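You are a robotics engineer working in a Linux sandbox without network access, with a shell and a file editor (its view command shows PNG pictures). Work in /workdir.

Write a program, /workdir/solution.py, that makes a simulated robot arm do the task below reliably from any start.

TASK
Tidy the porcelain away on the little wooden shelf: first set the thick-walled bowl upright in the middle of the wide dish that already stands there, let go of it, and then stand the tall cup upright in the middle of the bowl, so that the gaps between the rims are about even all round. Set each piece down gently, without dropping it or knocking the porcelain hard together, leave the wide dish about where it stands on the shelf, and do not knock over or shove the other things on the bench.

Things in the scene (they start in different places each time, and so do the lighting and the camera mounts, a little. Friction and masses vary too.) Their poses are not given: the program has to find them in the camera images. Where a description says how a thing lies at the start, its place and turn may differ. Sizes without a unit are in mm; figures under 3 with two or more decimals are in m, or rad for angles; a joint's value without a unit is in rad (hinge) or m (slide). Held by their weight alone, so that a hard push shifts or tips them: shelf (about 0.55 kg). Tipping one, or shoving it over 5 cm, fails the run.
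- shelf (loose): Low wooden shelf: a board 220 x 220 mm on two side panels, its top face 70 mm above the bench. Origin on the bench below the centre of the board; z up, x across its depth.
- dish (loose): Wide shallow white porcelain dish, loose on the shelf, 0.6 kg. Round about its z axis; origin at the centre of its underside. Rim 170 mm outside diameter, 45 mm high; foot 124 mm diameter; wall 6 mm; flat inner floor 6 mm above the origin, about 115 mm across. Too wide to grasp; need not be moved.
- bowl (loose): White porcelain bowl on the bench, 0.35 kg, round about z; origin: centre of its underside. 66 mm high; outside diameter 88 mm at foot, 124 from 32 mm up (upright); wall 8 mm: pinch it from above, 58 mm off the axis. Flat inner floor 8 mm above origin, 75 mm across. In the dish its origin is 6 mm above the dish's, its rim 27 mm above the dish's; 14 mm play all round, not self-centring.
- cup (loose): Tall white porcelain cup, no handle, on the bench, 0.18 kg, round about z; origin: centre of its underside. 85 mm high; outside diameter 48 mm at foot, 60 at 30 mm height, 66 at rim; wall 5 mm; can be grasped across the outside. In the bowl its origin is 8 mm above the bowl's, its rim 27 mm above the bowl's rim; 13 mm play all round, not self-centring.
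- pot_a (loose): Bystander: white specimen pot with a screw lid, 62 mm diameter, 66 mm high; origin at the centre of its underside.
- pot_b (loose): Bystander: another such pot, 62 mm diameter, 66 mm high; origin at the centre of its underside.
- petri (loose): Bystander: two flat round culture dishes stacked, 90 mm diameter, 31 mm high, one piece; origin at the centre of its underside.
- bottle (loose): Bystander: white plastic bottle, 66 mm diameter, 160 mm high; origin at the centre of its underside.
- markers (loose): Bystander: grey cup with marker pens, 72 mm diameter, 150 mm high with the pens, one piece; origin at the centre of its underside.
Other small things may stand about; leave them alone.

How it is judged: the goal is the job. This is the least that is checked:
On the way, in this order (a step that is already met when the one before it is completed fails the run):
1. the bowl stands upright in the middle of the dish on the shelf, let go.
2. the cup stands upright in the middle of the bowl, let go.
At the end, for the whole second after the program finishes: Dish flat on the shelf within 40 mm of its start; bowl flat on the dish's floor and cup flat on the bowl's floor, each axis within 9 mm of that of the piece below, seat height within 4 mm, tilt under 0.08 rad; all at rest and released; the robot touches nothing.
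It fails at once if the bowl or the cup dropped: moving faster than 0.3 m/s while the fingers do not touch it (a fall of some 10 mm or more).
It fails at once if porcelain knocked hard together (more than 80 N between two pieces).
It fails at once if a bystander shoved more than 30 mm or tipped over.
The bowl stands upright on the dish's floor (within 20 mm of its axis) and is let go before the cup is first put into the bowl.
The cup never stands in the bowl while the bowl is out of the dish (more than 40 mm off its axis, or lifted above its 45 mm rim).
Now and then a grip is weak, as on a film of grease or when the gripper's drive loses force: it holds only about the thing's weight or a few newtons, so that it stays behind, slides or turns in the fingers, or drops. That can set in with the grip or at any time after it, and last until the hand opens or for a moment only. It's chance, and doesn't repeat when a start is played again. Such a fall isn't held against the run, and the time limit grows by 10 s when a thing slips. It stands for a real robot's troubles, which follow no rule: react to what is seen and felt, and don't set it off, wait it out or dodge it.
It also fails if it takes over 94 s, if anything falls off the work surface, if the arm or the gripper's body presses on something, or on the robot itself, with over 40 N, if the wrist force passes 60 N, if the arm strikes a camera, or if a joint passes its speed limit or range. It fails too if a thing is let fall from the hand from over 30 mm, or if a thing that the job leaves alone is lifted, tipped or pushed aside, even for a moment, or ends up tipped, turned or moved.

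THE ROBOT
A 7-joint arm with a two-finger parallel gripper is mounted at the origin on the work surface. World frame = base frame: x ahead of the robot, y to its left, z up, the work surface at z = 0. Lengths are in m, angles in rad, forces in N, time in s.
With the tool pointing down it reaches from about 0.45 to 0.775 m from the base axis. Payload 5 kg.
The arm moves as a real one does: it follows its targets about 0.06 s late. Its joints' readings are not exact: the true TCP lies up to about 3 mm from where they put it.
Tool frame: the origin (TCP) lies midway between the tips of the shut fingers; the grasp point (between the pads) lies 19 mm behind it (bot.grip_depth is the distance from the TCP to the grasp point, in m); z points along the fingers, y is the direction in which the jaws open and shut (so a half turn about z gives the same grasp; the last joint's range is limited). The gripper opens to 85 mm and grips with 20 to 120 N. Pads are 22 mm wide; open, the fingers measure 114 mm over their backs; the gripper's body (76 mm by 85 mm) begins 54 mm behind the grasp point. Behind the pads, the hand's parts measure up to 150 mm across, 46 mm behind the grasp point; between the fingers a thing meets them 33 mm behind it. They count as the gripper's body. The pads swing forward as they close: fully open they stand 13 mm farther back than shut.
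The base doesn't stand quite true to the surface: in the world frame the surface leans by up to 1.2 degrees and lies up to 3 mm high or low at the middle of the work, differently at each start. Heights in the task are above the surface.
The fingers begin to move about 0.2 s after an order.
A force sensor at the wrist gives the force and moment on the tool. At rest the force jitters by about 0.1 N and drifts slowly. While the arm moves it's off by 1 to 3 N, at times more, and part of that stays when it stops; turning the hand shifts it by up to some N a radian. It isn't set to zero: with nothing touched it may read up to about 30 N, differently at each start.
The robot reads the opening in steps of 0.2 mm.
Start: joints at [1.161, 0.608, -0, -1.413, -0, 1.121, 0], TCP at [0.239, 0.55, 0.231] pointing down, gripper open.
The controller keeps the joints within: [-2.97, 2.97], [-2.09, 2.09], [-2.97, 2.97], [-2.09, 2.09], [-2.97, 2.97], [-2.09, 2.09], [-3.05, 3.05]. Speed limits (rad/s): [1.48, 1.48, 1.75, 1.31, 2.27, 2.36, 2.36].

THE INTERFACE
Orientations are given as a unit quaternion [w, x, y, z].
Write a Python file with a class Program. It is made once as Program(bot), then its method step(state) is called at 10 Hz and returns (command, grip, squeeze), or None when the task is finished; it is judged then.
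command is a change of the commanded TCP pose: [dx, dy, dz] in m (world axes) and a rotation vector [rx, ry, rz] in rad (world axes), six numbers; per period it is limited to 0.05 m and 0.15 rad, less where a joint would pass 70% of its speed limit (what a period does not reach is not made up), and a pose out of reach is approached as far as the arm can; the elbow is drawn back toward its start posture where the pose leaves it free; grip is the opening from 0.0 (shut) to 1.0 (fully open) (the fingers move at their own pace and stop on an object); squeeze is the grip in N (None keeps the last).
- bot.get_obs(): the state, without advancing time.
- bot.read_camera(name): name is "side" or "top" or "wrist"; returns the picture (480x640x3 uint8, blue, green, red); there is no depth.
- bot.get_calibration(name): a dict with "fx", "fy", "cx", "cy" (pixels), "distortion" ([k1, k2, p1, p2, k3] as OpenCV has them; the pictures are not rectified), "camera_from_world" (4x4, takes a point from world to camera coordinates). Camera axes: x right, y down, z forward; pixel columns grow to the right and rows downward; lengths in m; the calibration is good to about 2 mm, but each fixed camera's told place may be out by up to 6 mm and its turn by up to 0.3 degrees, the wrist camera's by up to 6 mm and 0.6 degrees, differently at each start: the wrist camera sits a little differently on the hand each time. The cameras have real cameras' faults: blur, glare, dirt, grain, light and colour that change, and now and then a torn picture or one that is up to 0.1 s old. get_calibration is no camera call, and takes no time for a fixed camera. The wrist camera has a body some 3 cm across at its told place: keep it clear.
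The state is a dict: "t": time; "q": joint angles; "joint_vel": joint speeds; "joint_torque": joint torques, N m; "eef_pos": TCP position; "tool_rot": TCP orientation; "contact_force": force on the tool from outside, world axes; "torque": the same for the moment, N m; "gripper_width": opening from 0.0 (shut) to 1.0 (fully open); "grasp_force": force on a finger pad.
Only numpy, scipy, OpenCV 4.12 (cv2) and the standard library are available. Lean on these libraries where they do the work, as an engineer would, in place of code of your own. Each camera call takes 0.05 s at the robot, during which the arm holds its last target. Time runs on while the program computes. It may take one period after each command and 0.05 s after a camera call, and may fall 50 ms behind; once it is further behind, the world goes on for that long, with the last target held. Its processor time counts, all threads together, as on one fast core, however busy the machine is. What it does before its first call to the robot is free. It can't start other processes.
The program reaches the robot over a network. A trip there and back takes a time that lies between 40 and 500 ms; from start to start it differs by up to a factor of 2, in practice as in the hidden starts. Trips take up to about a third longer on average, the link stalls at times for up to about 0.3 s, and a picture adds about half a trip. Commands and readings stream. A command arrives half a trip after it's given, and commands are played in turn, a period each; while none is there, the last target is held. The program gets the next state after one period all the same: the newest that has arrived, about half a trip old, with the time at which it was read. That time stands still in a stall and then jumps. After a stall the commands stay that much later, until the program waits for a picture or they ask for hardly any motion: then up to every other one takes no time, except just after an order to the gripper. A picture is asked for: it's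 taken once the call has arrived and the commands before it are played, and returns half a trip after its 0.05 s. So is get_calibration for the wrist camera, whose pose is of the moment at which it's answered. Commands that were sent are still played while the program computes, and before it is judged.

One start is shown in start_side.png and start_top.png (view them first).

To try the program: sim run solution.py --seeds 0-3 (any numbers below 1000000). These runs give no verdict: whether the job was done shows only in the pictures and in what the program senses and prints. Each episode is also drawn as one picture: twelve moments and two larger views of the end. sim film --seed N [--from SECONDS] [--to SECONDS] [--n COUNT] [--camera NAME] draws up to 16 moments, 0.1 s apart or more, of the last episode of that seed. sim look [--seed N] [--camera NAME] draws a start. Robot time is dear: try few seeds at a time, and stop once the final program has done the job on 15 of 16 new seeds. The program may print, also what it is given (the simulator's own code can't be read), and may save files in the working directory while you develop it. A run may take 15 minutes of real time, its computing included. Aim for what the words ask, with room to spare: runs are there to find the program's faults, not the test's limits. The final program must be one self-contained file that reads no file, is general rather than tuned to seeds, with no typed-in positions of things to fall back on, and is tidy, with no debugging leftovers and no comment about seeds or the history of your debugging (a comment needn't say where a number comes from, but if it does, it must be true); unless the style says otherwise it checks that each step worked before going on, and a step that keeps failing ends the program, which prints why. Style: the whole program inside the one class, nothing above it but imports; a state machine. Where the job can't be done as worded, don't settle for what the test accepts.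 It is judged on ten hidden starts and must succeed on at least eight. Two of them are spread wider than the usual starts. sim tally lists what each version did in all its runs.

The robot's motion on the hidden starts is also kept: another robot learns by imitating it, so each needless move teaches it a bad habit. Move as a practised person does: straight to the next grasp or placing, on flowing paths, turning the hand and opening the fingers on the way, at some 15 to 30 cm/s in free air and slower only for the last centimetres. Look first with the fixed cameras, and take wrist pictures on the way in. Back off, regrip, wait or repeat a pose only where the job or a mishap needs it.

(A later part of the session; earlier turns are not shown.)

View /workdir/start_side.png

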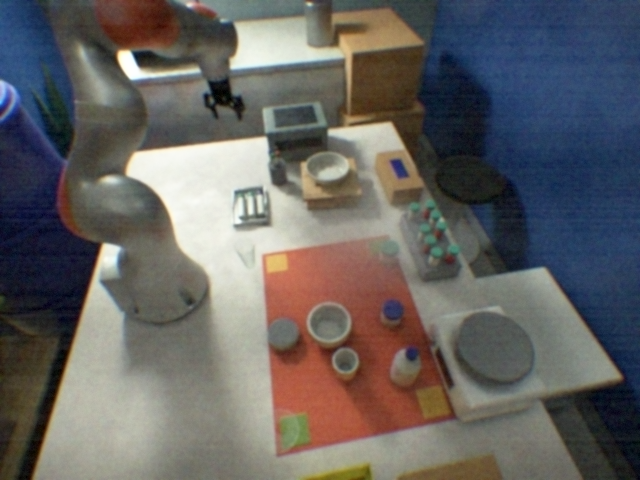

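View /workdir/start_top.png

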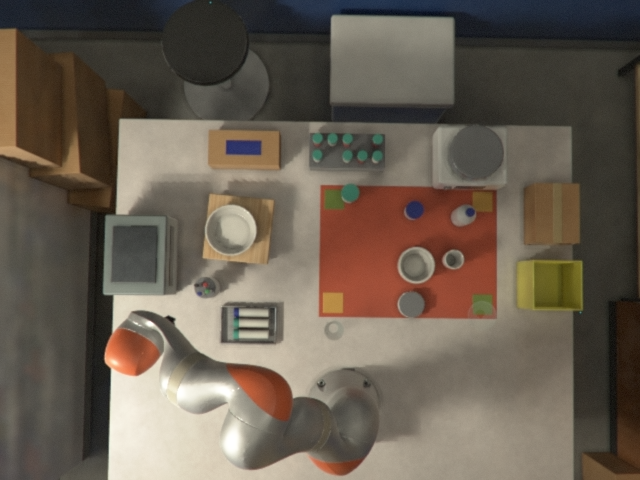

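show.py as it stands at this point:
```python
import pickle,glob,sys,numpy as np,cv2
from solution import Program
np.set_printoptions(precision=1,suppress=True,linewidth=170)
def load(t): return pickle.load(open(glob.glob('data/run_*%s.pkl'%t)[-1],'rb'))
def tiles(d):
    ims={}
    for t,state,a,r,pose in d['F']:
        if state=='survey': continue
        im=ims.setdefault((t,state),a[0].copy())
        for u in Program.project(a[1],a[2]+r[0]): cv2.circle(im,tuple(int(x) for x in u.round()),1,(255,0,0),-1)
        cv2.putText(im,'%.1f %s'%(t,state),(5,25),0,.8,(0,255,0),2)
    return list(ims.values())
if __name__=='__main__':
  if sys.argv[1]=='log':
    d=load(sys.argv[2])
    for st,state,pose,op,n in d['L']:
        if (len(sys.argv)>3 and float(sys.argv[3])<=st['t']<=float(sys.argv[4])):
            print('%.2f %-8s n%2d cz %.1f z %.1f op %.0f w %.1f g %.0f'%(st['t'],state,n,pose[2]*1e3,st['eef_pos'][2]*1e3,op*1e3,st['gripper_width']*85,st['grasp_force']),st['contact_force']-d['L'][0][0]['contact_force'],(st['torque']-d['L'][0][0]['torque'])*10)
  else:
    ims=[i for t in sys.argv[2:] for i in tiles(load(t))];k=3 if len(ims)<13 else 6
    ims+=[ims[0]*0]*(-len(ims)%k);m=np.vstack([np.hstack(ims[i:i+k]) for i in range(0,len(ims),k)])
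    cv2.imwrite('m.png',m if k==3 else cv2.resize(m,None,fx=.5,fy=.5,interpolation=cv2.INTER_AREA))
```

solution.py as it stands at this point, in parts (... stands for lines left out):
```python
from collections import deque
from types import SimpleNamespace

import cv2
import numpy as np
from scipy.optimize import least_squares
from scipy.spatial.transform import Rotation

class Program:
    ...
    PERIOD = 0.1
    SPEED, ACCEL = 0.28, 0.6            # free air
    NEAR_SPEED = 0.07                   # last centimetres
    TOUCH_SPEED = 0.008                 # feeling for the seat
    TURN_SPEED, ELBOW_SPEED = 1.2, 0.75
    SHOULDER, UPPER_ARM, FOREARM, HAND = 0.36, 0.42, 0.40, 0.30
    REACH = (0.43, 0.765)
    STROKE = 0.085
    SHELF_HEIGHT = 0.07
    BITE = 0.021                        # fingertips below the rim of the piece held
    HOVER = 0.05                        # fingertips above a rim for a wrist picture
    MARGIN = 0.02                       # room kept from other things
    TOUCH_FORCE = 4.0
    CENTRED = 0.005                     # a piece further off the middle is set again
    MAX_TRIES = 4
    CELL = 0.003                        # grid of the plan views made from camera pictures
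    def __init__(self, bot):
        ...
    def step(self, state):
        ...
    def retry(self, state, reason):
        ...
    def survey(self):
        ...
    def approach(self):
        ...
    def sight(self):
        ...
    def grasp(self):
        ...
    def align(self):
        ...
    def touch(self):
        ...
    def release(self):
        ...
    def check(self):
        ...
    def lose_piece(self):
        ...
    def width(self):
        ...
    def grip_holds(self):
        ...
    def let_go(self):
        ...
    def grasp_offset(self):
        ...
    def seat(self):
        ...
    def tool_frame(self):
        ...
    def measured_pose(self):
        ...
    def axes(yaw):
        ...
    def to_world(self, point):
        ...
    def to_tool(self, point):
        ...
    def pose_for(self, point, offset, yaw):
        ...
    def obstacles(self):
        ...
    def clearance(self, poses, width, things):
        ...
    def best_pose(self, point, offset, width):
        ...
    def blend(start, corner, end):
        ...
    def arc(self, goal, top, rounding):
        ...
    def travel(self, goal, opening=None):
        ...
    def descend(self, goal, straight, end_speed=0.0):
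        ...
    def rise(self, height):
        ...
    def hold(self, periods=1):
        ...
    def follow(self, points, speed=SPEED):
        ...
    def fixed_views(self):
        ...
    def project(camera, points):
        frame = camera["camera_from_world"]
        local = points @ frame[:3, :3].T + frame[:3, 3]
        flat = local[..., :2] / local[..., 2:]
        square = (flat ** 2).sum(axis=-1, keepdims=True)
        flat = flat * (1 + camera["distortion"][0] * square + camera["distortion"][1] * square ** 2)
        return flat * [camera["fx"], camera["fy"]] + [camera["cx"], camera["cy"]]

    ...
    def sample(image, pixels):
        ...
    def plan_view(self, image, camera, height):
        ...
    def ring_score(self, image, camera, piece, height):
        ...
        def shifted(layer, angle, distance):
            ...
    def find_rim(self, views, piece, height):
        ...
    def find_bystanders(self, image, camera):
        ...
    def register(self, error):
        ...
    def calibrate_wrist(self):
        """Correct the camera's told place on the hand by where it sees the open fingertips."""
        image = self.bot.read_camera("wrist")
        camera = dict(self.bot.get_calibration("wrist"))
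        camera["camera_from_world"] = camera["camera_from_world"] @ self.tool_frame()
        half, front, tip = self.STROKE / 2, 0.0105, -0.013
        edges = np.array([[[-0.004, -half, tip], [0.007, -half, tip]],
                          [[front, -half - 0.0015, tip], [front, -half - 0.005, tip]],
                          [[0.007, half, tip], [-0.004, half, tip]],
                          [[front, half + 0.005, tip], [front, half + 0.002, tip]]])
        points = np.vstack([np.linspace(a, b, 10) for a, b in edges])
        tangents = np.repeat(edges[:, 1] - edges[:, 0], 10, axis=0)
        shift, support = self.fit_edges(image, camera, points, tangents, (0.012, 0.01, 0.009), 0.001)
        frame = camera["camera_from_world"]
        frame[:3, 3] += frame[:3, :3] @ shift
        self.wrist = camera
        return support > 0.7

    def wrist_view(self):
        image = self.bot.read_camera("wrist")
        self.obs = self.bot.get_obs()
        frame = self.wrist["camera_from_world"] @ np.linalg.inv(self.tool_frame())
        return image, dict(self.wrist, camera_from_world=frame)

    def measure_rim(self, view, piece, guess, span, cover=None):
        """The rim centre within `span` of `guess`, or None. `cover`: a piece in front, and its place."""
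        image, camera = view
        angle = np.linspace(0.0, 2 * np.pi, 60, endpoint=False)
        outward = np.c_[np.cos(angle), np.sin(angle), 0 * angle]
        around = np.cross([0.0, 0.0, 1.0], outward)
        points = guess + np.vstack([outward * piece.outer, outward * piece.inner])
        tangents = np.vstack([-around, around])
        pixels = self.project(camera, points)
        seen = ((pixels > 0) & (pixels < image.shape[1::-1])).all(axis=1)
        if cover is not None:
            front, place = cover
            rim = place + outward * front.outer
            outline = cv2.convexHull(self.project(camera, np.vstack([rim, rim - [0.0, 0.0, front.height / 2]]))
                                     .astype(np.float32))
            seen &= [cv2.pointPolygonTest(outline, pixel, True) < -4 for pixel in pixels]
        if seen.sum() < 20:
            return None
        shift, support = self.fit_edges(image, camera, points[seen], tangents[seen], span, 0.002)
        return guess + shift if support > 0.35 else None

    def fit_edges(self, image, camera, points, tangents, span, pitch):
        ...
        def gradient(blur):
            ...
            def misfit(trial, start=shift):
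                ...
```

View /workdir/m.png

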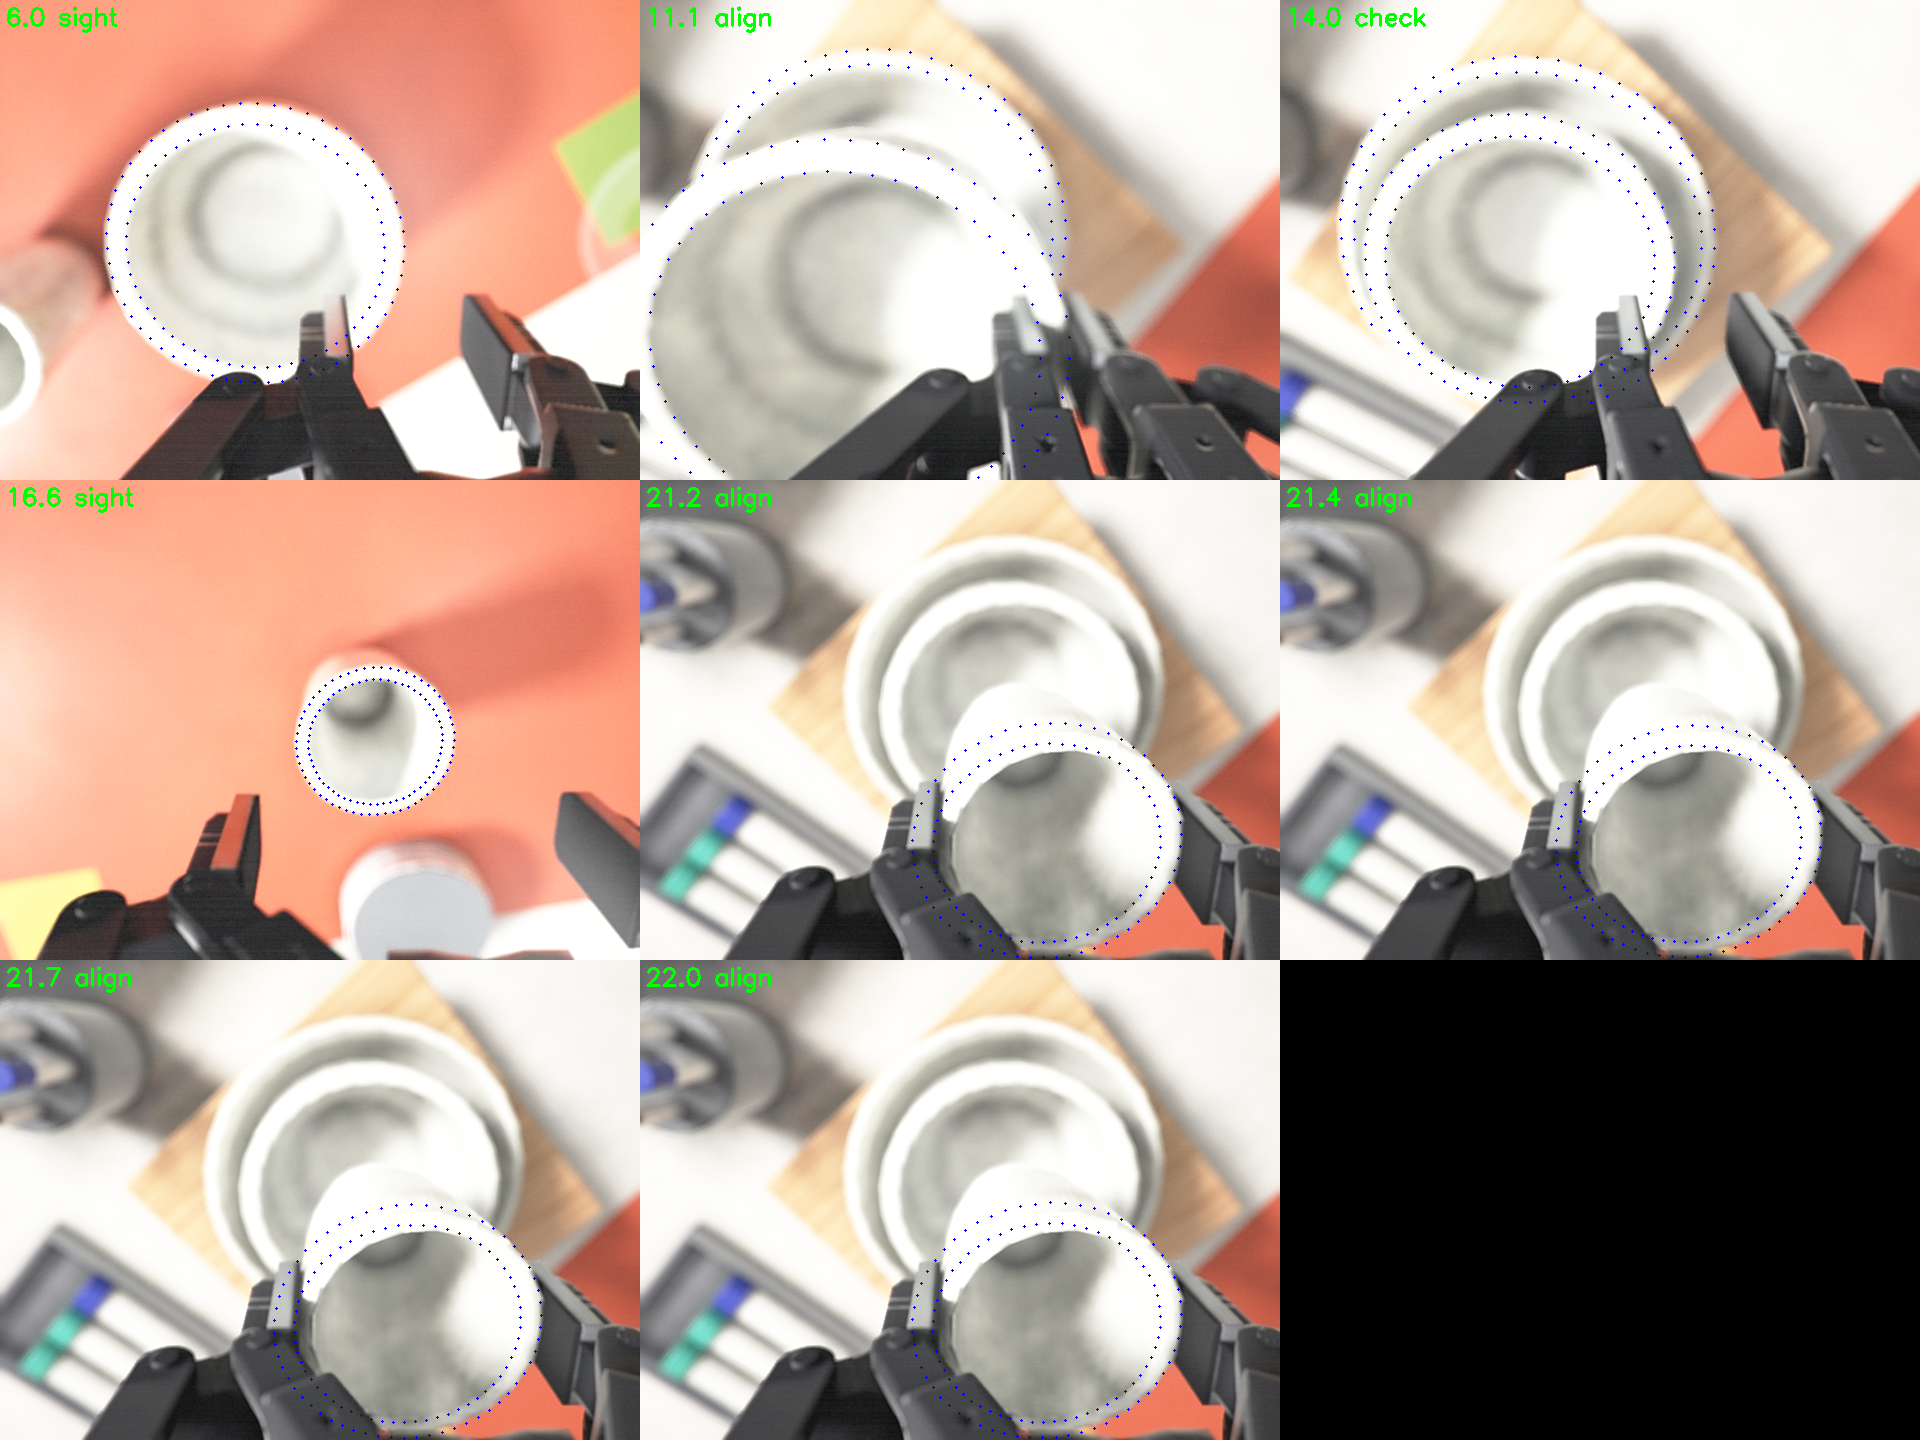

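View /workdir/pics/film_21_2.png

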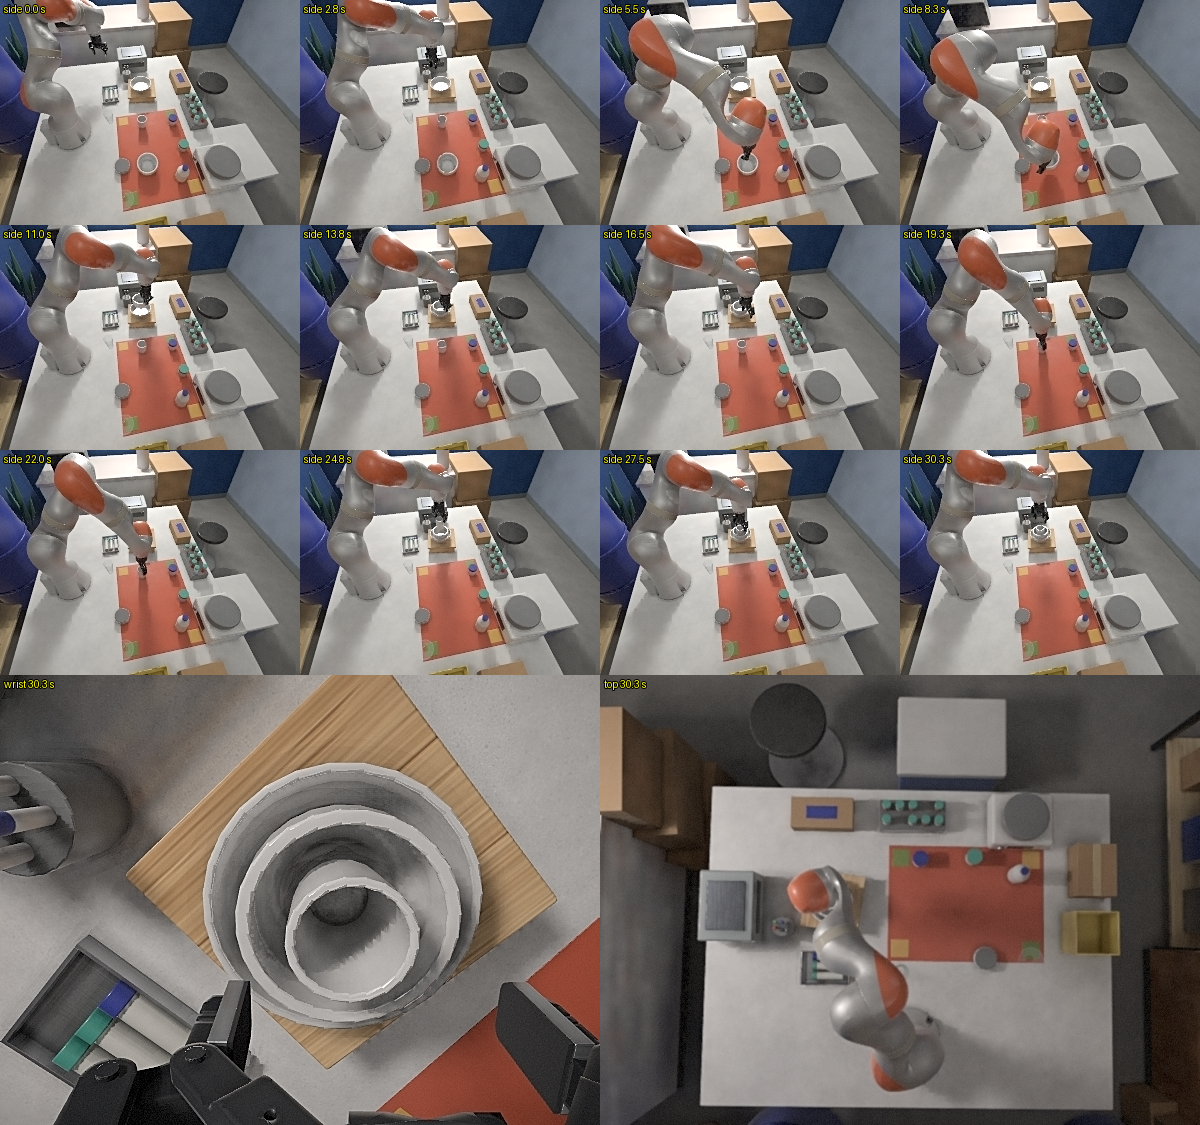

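```bash
cd /workdir; cat > poly.py <<'E'
from show import *
from scipy.optimize import least_squares
RIM={'dish':(.085,.079),'bowl':(.062,.054),'cup':(.033,.028)}
for tag in ('8028','8029'):
  d=load(tag)
  for t,state,a,r,pose in d['F']:
    if state not in('sight','check'): continue
    im,cam,P,T=a[:4]
    # circle centre/radius
    Q=P+r[0]; nrm=np.cross(T,[0,0,1.]);
    A=np.c_[2*Q[:15,:2],np.ones(15)];s=np.linalg.lstsq(A,(Q[:15,:2]**2).sum(1),rcond=None)[0];c=np.r_[s[:2],Q[0,2]];R=np.linalg.norm(Q[0]-c)
    nm=min(RIM,key=lambda k:abs(RIM[k][0]-R))
    g=cv2.GaussianBlur(im[...,:2].astype(np.float32).mean(2),(0,0),1)
    ang=np.linspace(0,2*np.pi,360,endpoint=False);u=np.c_[np.cos(ang),np.sin(ang),0*ang];out=[]
    for R0,sg in zip(RIM[nm],(-1,1)):
        k=np.arange(-2,2,.05)*1e-3
        v=Program.sample(g,Program.project(cam,c+u[:,None]*(R0+k)[None,:,None]));dv=sg*cv2.GaussianBlur(np.gradient(v,axis=1),(9,1),0)
        e=k[dv.argmax(1)]*1e3;w=(abs(e)<1.7)&(dv.max(1)>np.percentile(dv.max(1),30))
        F=np.fft.rfft((e-e[w].mean())*w)/w.sum()*2;n=8+abs(F[8:40]).argmax();out.append('N%d amp %.2f ph %.0f mean %.2f'%(n,abs(F[n]),np.degrees(np.angle(F[n])),np.median(e[w])))
    print(nm,state,out)
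E
python3 poly.py; python3 show.py log 8028 10 11.8;python3 show.py log 8028 21 23; python3 show.py log 8025 11.5 13; python3 show.py im 8028 8029
```

View /workdir/m.png

```text
bowl sight ['N28 amp 0.13 ph 73 mean -0.40', 'N28 amp 0.20 ph 18 mean -0.05']
bowl check ['N12 amp 0.14 ph 13 mean -0.10', 'N28 amp 0.28 ph 176 mean 0.10']
dish check ['N28 amp 0.18 ph -54 mean -0.15', 'N28 amp 0.25 ph -105 mean 0.25']
cup sight ['N21 amp 0.20 ph 95 mean -0.05', 'N9 amp 0.19 ph -120 mean -0.15']
cup check ['N9 amp 0.23 ph -150 mean 0.05', 'N8 amp 0.13 ph -49 mean 0.10']
bowl check ['N28 amp 0.12 ph -116 mean -0.05', 'N28 amp 0.16 ph -132 mean 0.10']
bowl sight ['N28 amp 0.16 ph -132 mean -0.30', 'N10 amp 0.35 ph -23 mean 0.20']
bowl check ['N8 amp 0.17 ph 154 mean 0.00', 'N27 amp 0.22 ph 114 mean 0.40']
dish check ['N27 amp 0.17 ph 126 mean -0.60', 'N20 amp 0.26 ph -47 mean 0.75']
cup sight ['N21 amp 0.13 ph 178 mean -0.15', 'N13 amp 0.20 ph 160 mean -0.15']
cup sight ['N21 amp 0.16 ph 8 mean -0.15', 'N20 amp 0.19 ph 46 mean -0.05']
cup check ['N8 amp 0.27 ph -98 mean 0.05', 'N11 amp 0.15 ph -131 mean 0.05']
bowl check ['N28 amp 0.15 ph 79 mean 0.10', 'N28 amp 0.19 ph 76 mean 0.05']
10.07 touch    n 0 cz 118.7 z 135.6 op 0 w 7.6 g 60 [ 0.4 -0.1 -5.3] [-1.5 -0.8 -0.4]
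10.15 touch    n 0 cz 117.9 z 129.9 op 0 w 7.6 g 60 [ 0.1 -0.1 -2.7] [-1.3 -0.9 -0.3]
10.28 touch    n 0 cz 117.1 z 121.4 op 0 w 7.6 g 60 [ 0.2 -0.5 -4.9] [-1.5 -0.7 -0.3]
10.37 touch    n 0 cz 116.3 z 118.8 op 0 w 7.6 g 60 [-0.  -0.1 -4.1] [-1.3 -1.1 -0.4]
10.49 touch    n 0 cz 115.5 z 117.6 op 0 w 7.6 g 60 [-0.   0.2 -3.2] [-1.3 -0.9 -0.4]
10.57 touch    n 0 cz 114.7 z 117.0 op 0 w 7.6 g 60 [-0.2  0.3 -3.5] [-1.3 -0.8 -0.4]
10.68 touch    n 0 cz 113.9 z 116.2 op 0 w 7.6 g 60 [-0.3  0.  -3.4] [-1.4 -0.9 -0.5]
10.78 touch    n 0 cz 113.1 z 115.3 op 0 w 7.6 g 60 [-0.2  0.1 -3.5] [-1.4 -0.9 -0.4]
10.88 touch    n 0 cz 112.3 z 114.5 op 0 w 7.6 g 60 [ 0.4 -0.3 -2. ] [-0.9 -0.6 -0.4]
10.97 release  n 0 cz 113.8 z 113.8 op 28 w 7.6 g 60 [ 0.4 -0.6  0. ] [-0.5  0.2 -0.2]
11.08 release  n 0 cz 113.8 z 113.1 op 28 w 7.6 g 60 [ 0.  -1.   2.5] [-0.2  0.8  0. ]
11.14 release  n 0 cz 113.8 z 112.9 op 28 w 7.6 g 62 [-2.1 -2.  13.2] [-2.1  6.   0.1]
11.28 release  n 0 cz 113.8 z 113.7 op 28 w 7.6 g 60 [-0.5  0.6 -0.8] [ 1.8  1.3 -0.4]
11.37 release  n 0 cz 113.8 z 113.8 op 28 w 11.1 g 0 [ 0.5  0.  -0.3] [ 0.3  0.2 -0.3]
11.47 check    n 7 cz 116.6 z 113.8 op 28 w 26.7 g 0 [-0.  -0.3 -0. ] [ 0.3  0.3 -0.4]
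11.56 check    n 6 cz 124.9 z 113.9 op 28 w 27.9 g 0 [ 0.1 -0.2 -0.1] [ 0.3  0.2 -0.4]
11.68 check    n 5 cz 138.7 z 114.0 op 28 w 27.9 g 0 [-0.1 -0.5 -1.5] [ 0.2  0.4 -0.5]
11.76 check    n 4 cz 156.7 z 115.7 op 28 w 27.9 g 0 [ 0.5  0.1 -0.7] [ 0.4  0.2 -0.4]
21.07 touch    n 3 cz 154.1 z 197.9 op 0 w 64.6 g 45 [-1.  -0.6  0.7] [ 0.1  0.5 -0.4]
21.18 touch    n 2 cz 147.6 z 181.2 op 0 w 64.6 g 45 [-0.2  0.  -3.8] [ 0.3  0.4 -0.4]
21.27 touch    n 1 cz 141.3 z 167.0 op 0 w 64.6 g 45 [ 0.1  1.  -3.7] [ 0.4  0.2 -0.2]
21.38 touch    n 0 cz 138.8 z 155.2 op 0 w 64.6 g 45 [-0.5 -0.7 -3.1] [ 0.3  0.2 -0.5]
21.47 touch    n 0 cz 138.0 z 148.7 op 0 w 64.6 g 45 [-0.3 -0.1 -1.6] [ 0.4  0.3 -0.3]
21.57 touch    n 0 cz 137.2 z 142.1 op 0 w 64.6 g 45 [-0.5 -0.2 -3. ] [ 0.4  0.3 -0.3]
21.66 touch    n 0 cz 136.4 z 139.3 op 0 w 64.6 g 45 [-0.1  0.2 -1.8] [ 0.4  0.2 -0.3]
21.77 touch    n 0 cz 135.6 z 138.0 op 0 w 64.6 g 45 [-0.2  0.1 -1.5] [ 0.3  0.4 -0.3]
21.87 touch    n 0 cz 134.8 z 137.3 op 0 w 64.6 g 45 [-0.4 -0.1 -1.3] [ 0.3  0.4 -0.4]
21.97 touch    n 0 cz 134.0 z 136.5 op 0 w 64.6 g 45 [-0.6  0.1 -1.9] [ 0.3  0.3 -0.4]
22.07 touch    n 0 cz 133.2 z 135.7 op 0 w 64.6 g 45 [ 0.2  0.1 -1.7] [ 0.2  0.3 -0.5]
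22.15 release  n 0 cz 135.0 z 135.0 op 85 w 64.6 g 45 [-0.4 -0.2  0.6] [-0.2  0.6 -0.3]
22.27 release  n 0 cz 135.0 z 134.7 op 85 w 64.6 g 46 [-1.1 -1.7 17.2] [-0.6  4.9 -0.3]
22.36 release  n 0 cz 135.0 z 134.5 op 85 w 64.6 g 47 [-2.8 -2.5 27. ] [-1.4  8.7  0.1]
22.48 release  n 0 cz 135.0 z 135.0 op 85 w 64.6 g 45 [-0.6  0.1  0.5] [ 0.6  2.  -0.3]
22.57 release  n 0 cz 135.0 z 135.0 op 85 w 66.0 g 6 [-0.4  0.3 -1. ] [ 0.2  0.4 -0.3]
22.68 check    n 8 cz 137.4 z 135.0 op 85 w 79.3 g 0 [-0.1  0.2  0.5] [ 0.2  0.3 -0.3]
22.77 check    n 7 cz 144.4 z 135.0 op 85 w 85.0 g 0 [-0.   0.3  0.3] [ 0.3  0.2 -0.3]
22.87 check    n 6 cz 156.1 z 135.0 op 85 w 85.0 g 0 [-0.2  0.2  0.3] [ 0.3  0.1 -0.3]
22.98 check    n 5 cz 172.4 z 136.6 op 85 w 85.0 g 0 [ 0.1  0.2 -0. ] [ 0.5  0.  -0.4]
11.55 touch    n 3 cz 140.1 z 181.5 op 0 w 8.2 g 56 [ 0.4 -0.  -3.9] [-2.2 -1.   0.3]
11.67 touch    n 2 cz 133.5 z 168.8 op 0 w 8.2 g 56 [ 0.1 -0.7 -3.5] [-2.4 -0.8  0.2]
11.76 touch    n 1 cz 127.1 z 155.6 op 0 w 8.2 g 56 [ 0.4 -0.7 -3.5] [-2.1 -0.7  0.2]
11.84 touch    n 0 cz 124.5 z 145.2 op 0 w 8.2 g 57 [-0.1 -0.8 -4.7] [-2.3 -0.8  0.2]
11.97 touch    n 0 cz 123.7 z 135.1 op 0 w 8.2 g 57 [ 0.5 -0.2 -4.7] [-2.2 -0.9  0.1]
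12.07 touch    n 0 cz 122.9 z 128.8 op 0 w 8.2 g 57 [ 0.9 -0.1 -4.7] [-2.  -1.1  0.3]
12.13 touch    n 0 cz 122.1 z 125.8 op 0 w 8.2 g 57 [ 0.3 -0.1 -5. ] [-2.3 -0.8  0.4]
12.26 touch    n 0 cz 121.3 z 123.8 op 0 w 8.2 g 57 [ 0.2 -0.3 -1.3] [-1.4 -0.   0.6]
12.36 release  n 0 cz 123.2 z 123.2 op 28 w 8.2 g 57 [-0.  -0.9  1.2] [-1.2  0.4  0.6]
12.47 release  n 0 cz 123.2 z 122.6 op 28 w 8.2 g 59 [-1.9 -4.  16.8] [-6.7  3.9  0.6]
12.57 release  n 0 cz 123.2 z 122.4 op 28 w 8.2 g 61 [-2.2 -7.  30.3] [-12.5   6.5   0.9]
12.67 release  n 0 cz 123.2 z 123.0 op 28 w 8.2 g 57 [-1.   0.7  0.1] [2.6 1.1 0.9]
12.77 release  n 0 cz 123.2 z 123.2 op 28 w 9.6 g 17 [-0.3  0.2 -0.8] [0.  1.7 0.7]
12.87 check    n 7 cz 125.8 z 123.1 op 28 w 23.9 g 0 [0.5 0.1 0. ] [-0.5  0.4  0.3]
12.93 check    n 6 cz 133.8 z 123.2 op 28 w 27.9 g 0 [ 0.4  0.2 -0.1] [-0.5  0.5  0.2]
```

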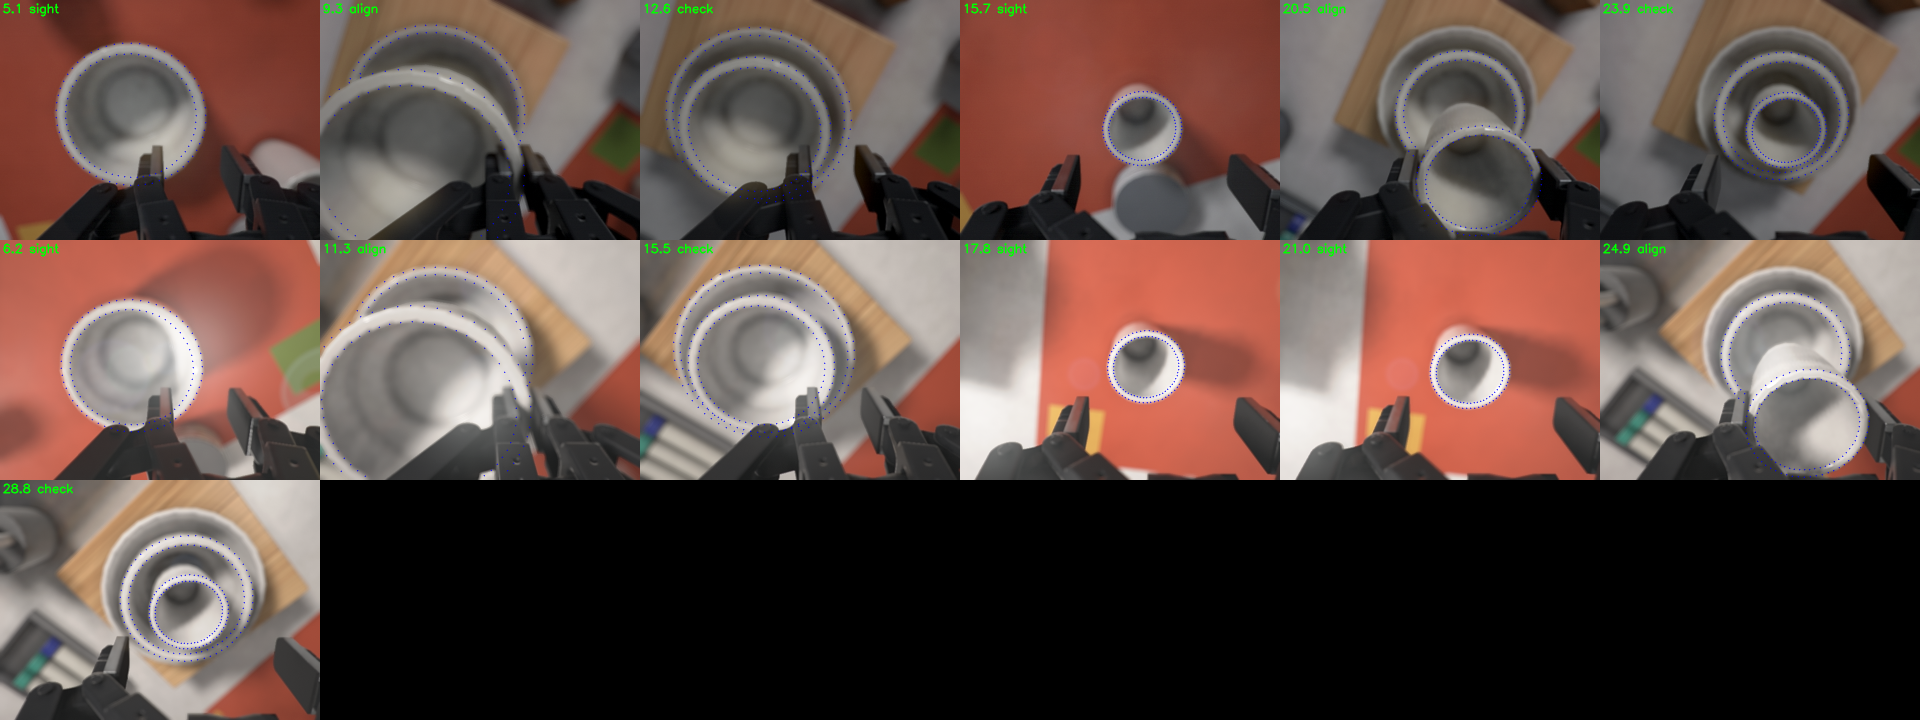

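```bash
cd /workdir; python3 - <<'E'
s=open('/workdir/solution.py').read()
a=s.index("    def measure_rim(")
s=s[:a]+'''    def hand_outlines(self, level):
        """The parts of the hand that lie above `level` (world z), as corner points in the world."""
        half = self.width() / 2
        tip = max(level - self.pose[2], 0.013 * (self.width() / self.STROKE) ** 2)
        boxes = [((-0.04, 0.02), (-half - 0.035, half + 0.035), (-0.058, -0.075))]
        for side in (-1, 1):
            boxes += [((-0.011, 0.011), (side * half, side * (half + 0.014)), (-tip, -0.058)),
                      ((-0.018, 0.018), (side * half, side * (half + 0.014)), (-0.045, -0.058))]
        return [np.array([self.to_world(corner) for corner in product(*box)]) for box in boxes]

    def measure_rim(self, view, piece, guess, spread, cover=None):
        """The centre and axis of a rim that is thought to lie within `spread` of `guess`, or None.

        `cover` is a piece that stands in front of it.
        """
        image, camera = view
        angle = np.linspace(0.0, 2 * np.pi, 72, endpoint=False)
        outward = np.c_[np.cos(angle), np.sin(angle), 0 * angle]
        around = np.cross([0.0, 0.0, 1.0], outward)
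        points = np.vstack([outward * piece.outer, outward * piece.inner])
        tangents = np.vstack([-around, around])

        solids = self.hand_outlines(guess[2])
        if cover is not None:
            rim = cover.place + outward * cover.outer
            solids.append(np.vstack([rim, rim - [0.0, 0.0, cover.height / 2]]))
        hidden = np.zeros(image.shape[:2], np.uint8)
        for solid in solids:
            cv2.fillConvexPoly(hidden, cv2.convexHull(self.project(camera, solid).astype(np.int32)), 1)
        visible = 1 - cv2.dilate(hidden, np.ones((9, 9), np.uint8))

        fit = self.fit_outline(image, camera, visible, guess, points, tangents, spread, 0.002)
        return fit if fit.support > 0.4 else None

    def fit_outline(self, image, camera, visible, origin, points, tangents, spread, pitch):
        """Shift and tilt an outline until it lies on the picture's edges.

        `points` are relative to `origin`; the picture is brighter to the right of their tangents.
        `spread` is how far the outline may be off in x, y, z and tilt. The result's `support` is
        the share of the visible outline that lies on an edge.
        """
        grey = image[..., :2].astype(np.float32).mean(axis=-1)
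        grey = np.sqrt(grey / (np.percentile(grey[::8, ::8], 90) + 1))
        grey = cv2.GaussianBlur(grey, (0, 0), 1.4)
        gradient = cv2.merge([cv2.Sobel(grey, -1, 1, 0), cv2.Sobel(grey, -1, 0, 1)]) * visible[..., None] / 8
        pixels = self.project(camera, origin + points)
        along = self.project(camera, origin + points + 1e-3 * tangents) - pixels
        normals = np.c_[-along[:, 1], along[:, 0]] / np.linalg.norm(along, axis=1, keepdims=True)

        steps = [p * np.arange(-int(s / p), int(s / p) + 1) for s, p in zip(spread, (pitch, pitch, 2 * pitch))]
        shifts = np.stack(np.meshgrid(*steps), -1).reshape(-1, 3)
        tried = self.project(camera, (origin + shifts[:, None] + points[::2]).astype(np.float32))
        slopes = np.einsum("ijk,jk->ij", self.sample(cv2.blur(gradient, (5, 5)), tried), normals[::2])
        start = np.r_[shifts[np.tanh(slopes / 0.008).sum(axis=1).argmax()], 0.0, 0.0, 0.0]

        def outline(x):
            """x: shift, tilt, and the pixels by which bright things bloom."""
            moved = origin + x[:3] + Rotation.from_rotvec([x[3], x[4], 0.0]).apply(points)
            return self.project(camera, moved) - x[5] * normals

        scale = np.r_[np.array(spread[:3]) / 2, spread[3] / 4, spread[3] / 4, 0.7]
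        x = start
        for search in (8.0, 5.0, 3.5):
            offsets = np.arange(-search, search + 0.1, 0.25)
            lines = outline(x)[:, None] + offsets[:, None] * normals[:, None]
            slopes = np.einsum("ijk,ik->ij", self.sample(gradient, lines), normals)
            peak = slopes.argmax(axis=1)
            seen = self.sample(visible, lines).all(axis=1)
            clear = seen & (peak > 0) & (peak < len(offsets) - 1) & (slopes.max(axis=1) > 0.003)
            edges = lines[np.arange(len(points)), peak]

            def misfit(trial):
                across = ((outline(trial) - edges) * normals).sum(axis=1)[clear]
                return np.r_[np.sign(across) * np.sqrt(np.log1p(across ** 2)), trial / scale]

            fit = least_squares(misfit, x, x_scale=scale, ftol=1e-3)
            x = fit.x
        on_edge = np.abs(((outline(x) - edges) * normals).sum(axis=1)[clear]) < 2.0
        return SimpleNamespace(place=origin + x[:3], axis=Rotation.from_rotvec([x[3], x[4], 0.0]).apply([0, 0, 1]),
                               support=on_edge.sum() / max(seen.sum(), len(points) / 4), x=x, px=outline(x)[seen])
'''
s=s.replace("from types import","from itertools import product\nfrom types import")
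s=s.replace('''        frame = camera["camera_from_world"]
        local =''','''        frame = camera["camera_from_world"].astype(points.dtype)
        local =''')
open('/workdir/solution.py','w').write(s)
E
cat > refit.py <<'E'
from show import *
import time
from scipy.spatial.transform import Rotation
np.set_printoptions(precision=1,suppress=True,linewidth=170)
ims=[]
for tag in ('8025','8028','8029'):
  d=load(tag);p=Program(None);prev=None;print(tag)
  for t,state,a,r,pose in d['F']:
    if state=='survey': continue
    im,cam,P,T=a[:4]
    A=np.c_[2*P[:12,:2],np.ones(12)];s=np.linalg.lstsq(A,(P[:12,:2]**2).sum(1),rcond=None)[0];c=np.r_[s[:2],P[0,2]];R=np.linalg.norm(P[0]-c)
    pc=min((p.dish,p.bowl,p.cup),key=lambda k:abs(k.outer-R))
    p.pose=pose;p.obs=min(d['L'],key=lambda l:abs(l[0]['t']-t-.05))[0]
    second=prev and prev[0]==t
    sp=a[4] if second or state!='align' else (.012,.003,.012)
    t0=time.time();f=p.measure_rim((im,cam),pc,c,(*sp,.04),prev[1] if second else None);t0=time.time()-t0
    if not second: ims.append(im.copy())
    if f is None: print(t,state,pc.name,None);prev=None;continue
    for u in f.px: cv2.circle(ims[-1],tuple(int(x) for x in u.round()),1,(255,0,0),-1)
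    pc.place=f.place;prev=(t,pc)
    print('%.1f'%t,state,pc.name,f.place*1e3,'old',r[0]*1e3,'new',f.x[:3]*1e3,np.degrees(f.x[3:5]),round(f.x[5],2),round(f.support,2),round(t0,3))
k=6;ims+=[ims[0]*0]*(-len(ims)%k);m=np.vstack([np.hstack(ims[i:i+k]) for i in range(0,len(ims),k)]);cv2.imwrite('m.png',cv2.resize(m,None,fx=.5,fy=.5,interpolation=cv2.INTER_AREA))
E
python3 refit.py
```

View /workdir/m.png

```text
8025
6.0 sight bowl [ 438.9 -297.5   60.4] old [-1.4 -6.5 -4.6] new [-2.1 -5.5 -5.6] [ 1.2 -0.5] 2.12 0.78 0.055
11.1 align bowl [531.4 290.8 206.7] old [-1.1 -1.9 -2.3] new [-1.2 -1.7 -2.3] [-0.3  0.1] 0.46 0.77 0.017
11.1 align dish [529.  295.6 114.3] old [-2.   2.6 -3.8] new [-3.6  3.  -0.7] [0.4 0. ] 2.7 0.6 0.039
14.0 check bowl [530.5 295.5 142.7] old [0.8 0.5 5. ] new [-0.1  0.4  4.4] [ 0.3 -0.2] 1.39 0.68 0.024
14.0 check dish [529.  294.7 116. ] old [-1.1 -0.3  4.5] new [-1.6 -0.4  4.7] [0.8 0.4] 1.13 0.76 0.015
16.6 sight cup [ 474.4 -179.3   79.1] old [-1.2  1.9 -3.7] new [-1.2  2.2 -5.9] [-0.   0.4] 2.09 0.8 0.037
21.2 align cup [531.8 294.7 253.3] old [1.3 6.6 5.9] new [ 0.4 -0.9 -3. ] [0.2 0.1] -0.02 0.52 0.017
21.4 align cup [531.8 294.7 253.1] old [1.  5.3 4.6] new [ 0.3 -0.9 -3.2] [0.3 0.1] 0.03 0.49 0.015
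21.7 align cup [531.8 294.7 253.3] old [1.1 6.  5.3] new [ 0.4 -0.9 -2.9] [0.3 0.1] -0.07 0.49 0.015
22.0 align cup [531.8 294.6 253. ] old [1.4 6.7 6. ] new [ 0.3 -1.  -3.2] [0.3 0.1] 0.01 0.49 0.015
8028
5.1 sight bowl [ 518.2 -106.5   61.1] old [  5.1 -15.8  -4.4] new [  5.2 -15.5  -4.9] [-0.3  1.1] 0.39 0.86 0.039
9.3 align bowl [639.1 289.7 207.1] old [-2.  -2.5 -3.1] new [-2.  -2.5 -1.9] [-0.2  0.3] -0.56 0.7 0.019
9.3 align dish [638.2 294.7 104.3] old [ -3.    2.4 -10.4] new [ -2.9   2.5 -10.7] [0.1 0.2] 0.22 0.94 0.039
12.6 check bowl [639.3 294.4 133.4] old [ 1.1 -0.2  1.6] new [ 1.2 -0.2  1.8] [0.2 1.3] 0.17 0.85 0.024
12.6 check dish [638.1 294.2 106.1] old [-0.5 -0.1  1.7] new [ 0.  -0.4  1.5] [0.6 1.2] -0.34 0.77 0.015
15.7 sight cup [ 424.8 -243.8   81.1] old [-0.3  0.8 -3.4] new [-0.3  1.  -3.9] [-0.  -0.4] 0.53 0.9 0.037
20.5 align cup [639.2 294.  245.8] old [ 0.1 -0.7 -1. ] new [ 0.1 -0.5 -0.4] [-0.3  0.1] -1.02 0.84 0.017
20.5 align bowl [639.4 294.9 133. ] old [ 0.1  0.3 -0.4] new [ 0.2  0.4 -0.2] [0.1 0.6] 0.36 0.92 0.037
23.9 check cup [640.  293.4 159.9] old [ 0.6 -1.5 -0.3] new [ 0.7 -1.4  0.2] [0.7 0.1] 0.11 0.9 0.024
23.9 check bowl [639.3 294.8 132.9] old [-0.1 -0.1  0.2] new [ 0.  -0.   0.2] [0.3 0.7] 0.2 0.82 0.014
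8029
6.2 sight bowl [ 465.8 -321.9   54.4] old [ -8.   -5.8 -12.1] new [ -8.2  -5.9 -11.6] [ 1.1 -0.2] -0.16 0.71 0.037
11.3 align bowl [526.7 302.2 207.6] old [ 0.5  0.6 -1.9] new [ 0.7  0.  -1.4] [ 0.2 -0.3] -1.0 0.84 0.015
11.3 align dish [523.6 303.6 115.4] old [-2.5  1.4  0.7] new [-2.4  1.4  0.4] [0.4 0.1] -0.09 0.8 0.036
15.5 check bowl [524.  302.1 138.4] old [ 0.3 -1.3 -6.1] new [ 0.5 -1.6 -4.4] [ 0.5 -1.2] -0.58 0.82 0.023
15.5 check dish [524.  303.4 112.6] old [ 0.4 -0.4 -3. ] new [ 0.5 -0.2 -3.2] [-0.1 -0.5] -1.05 0.88 0.014
17.8 sight cup [481.4 -23.   76.5] old [ 0.7  1.7 -7.9] new [ 0.5  1.8 -8.5] [ 0.2 -0.1] 0.61 0.84 0.036
21.0 sight cup [481.3 -23.9  76.5] old [-0.2 -0.9 -0. ] new [-0.3 -0.8 -0.6] [ 0.2 -0.1] 0.56 0.83 0.037
24.9 align cup [523.8 301.8 249.5] old [-0.2 -1.1 -1.4] new [ 0.  -0.5 -0.1] [0.6 0.1] -0.91 0.84 0.016
24.9 align bowl [524.1 302.  138.1] old [ 0.3 -0.4  1.2] new [ 0.3 -0.3  1.5] [-0.4  0. ] 0.02 0.85 0.037
28.8 check cup [523.5 302.6 164.3] old [-0.6  0.6 -0.8] new [-0.6  0.7 -0.5] [ 0.4 -0.7] 0.12 0.93 0.024
28.8 check bowl [524.  301.8 137.6] old [-0.1 -0.3 -0.1] new [-0.1 -0.2 -0.3] [-0.4  0.1] 0.15 0.83 0.014
```

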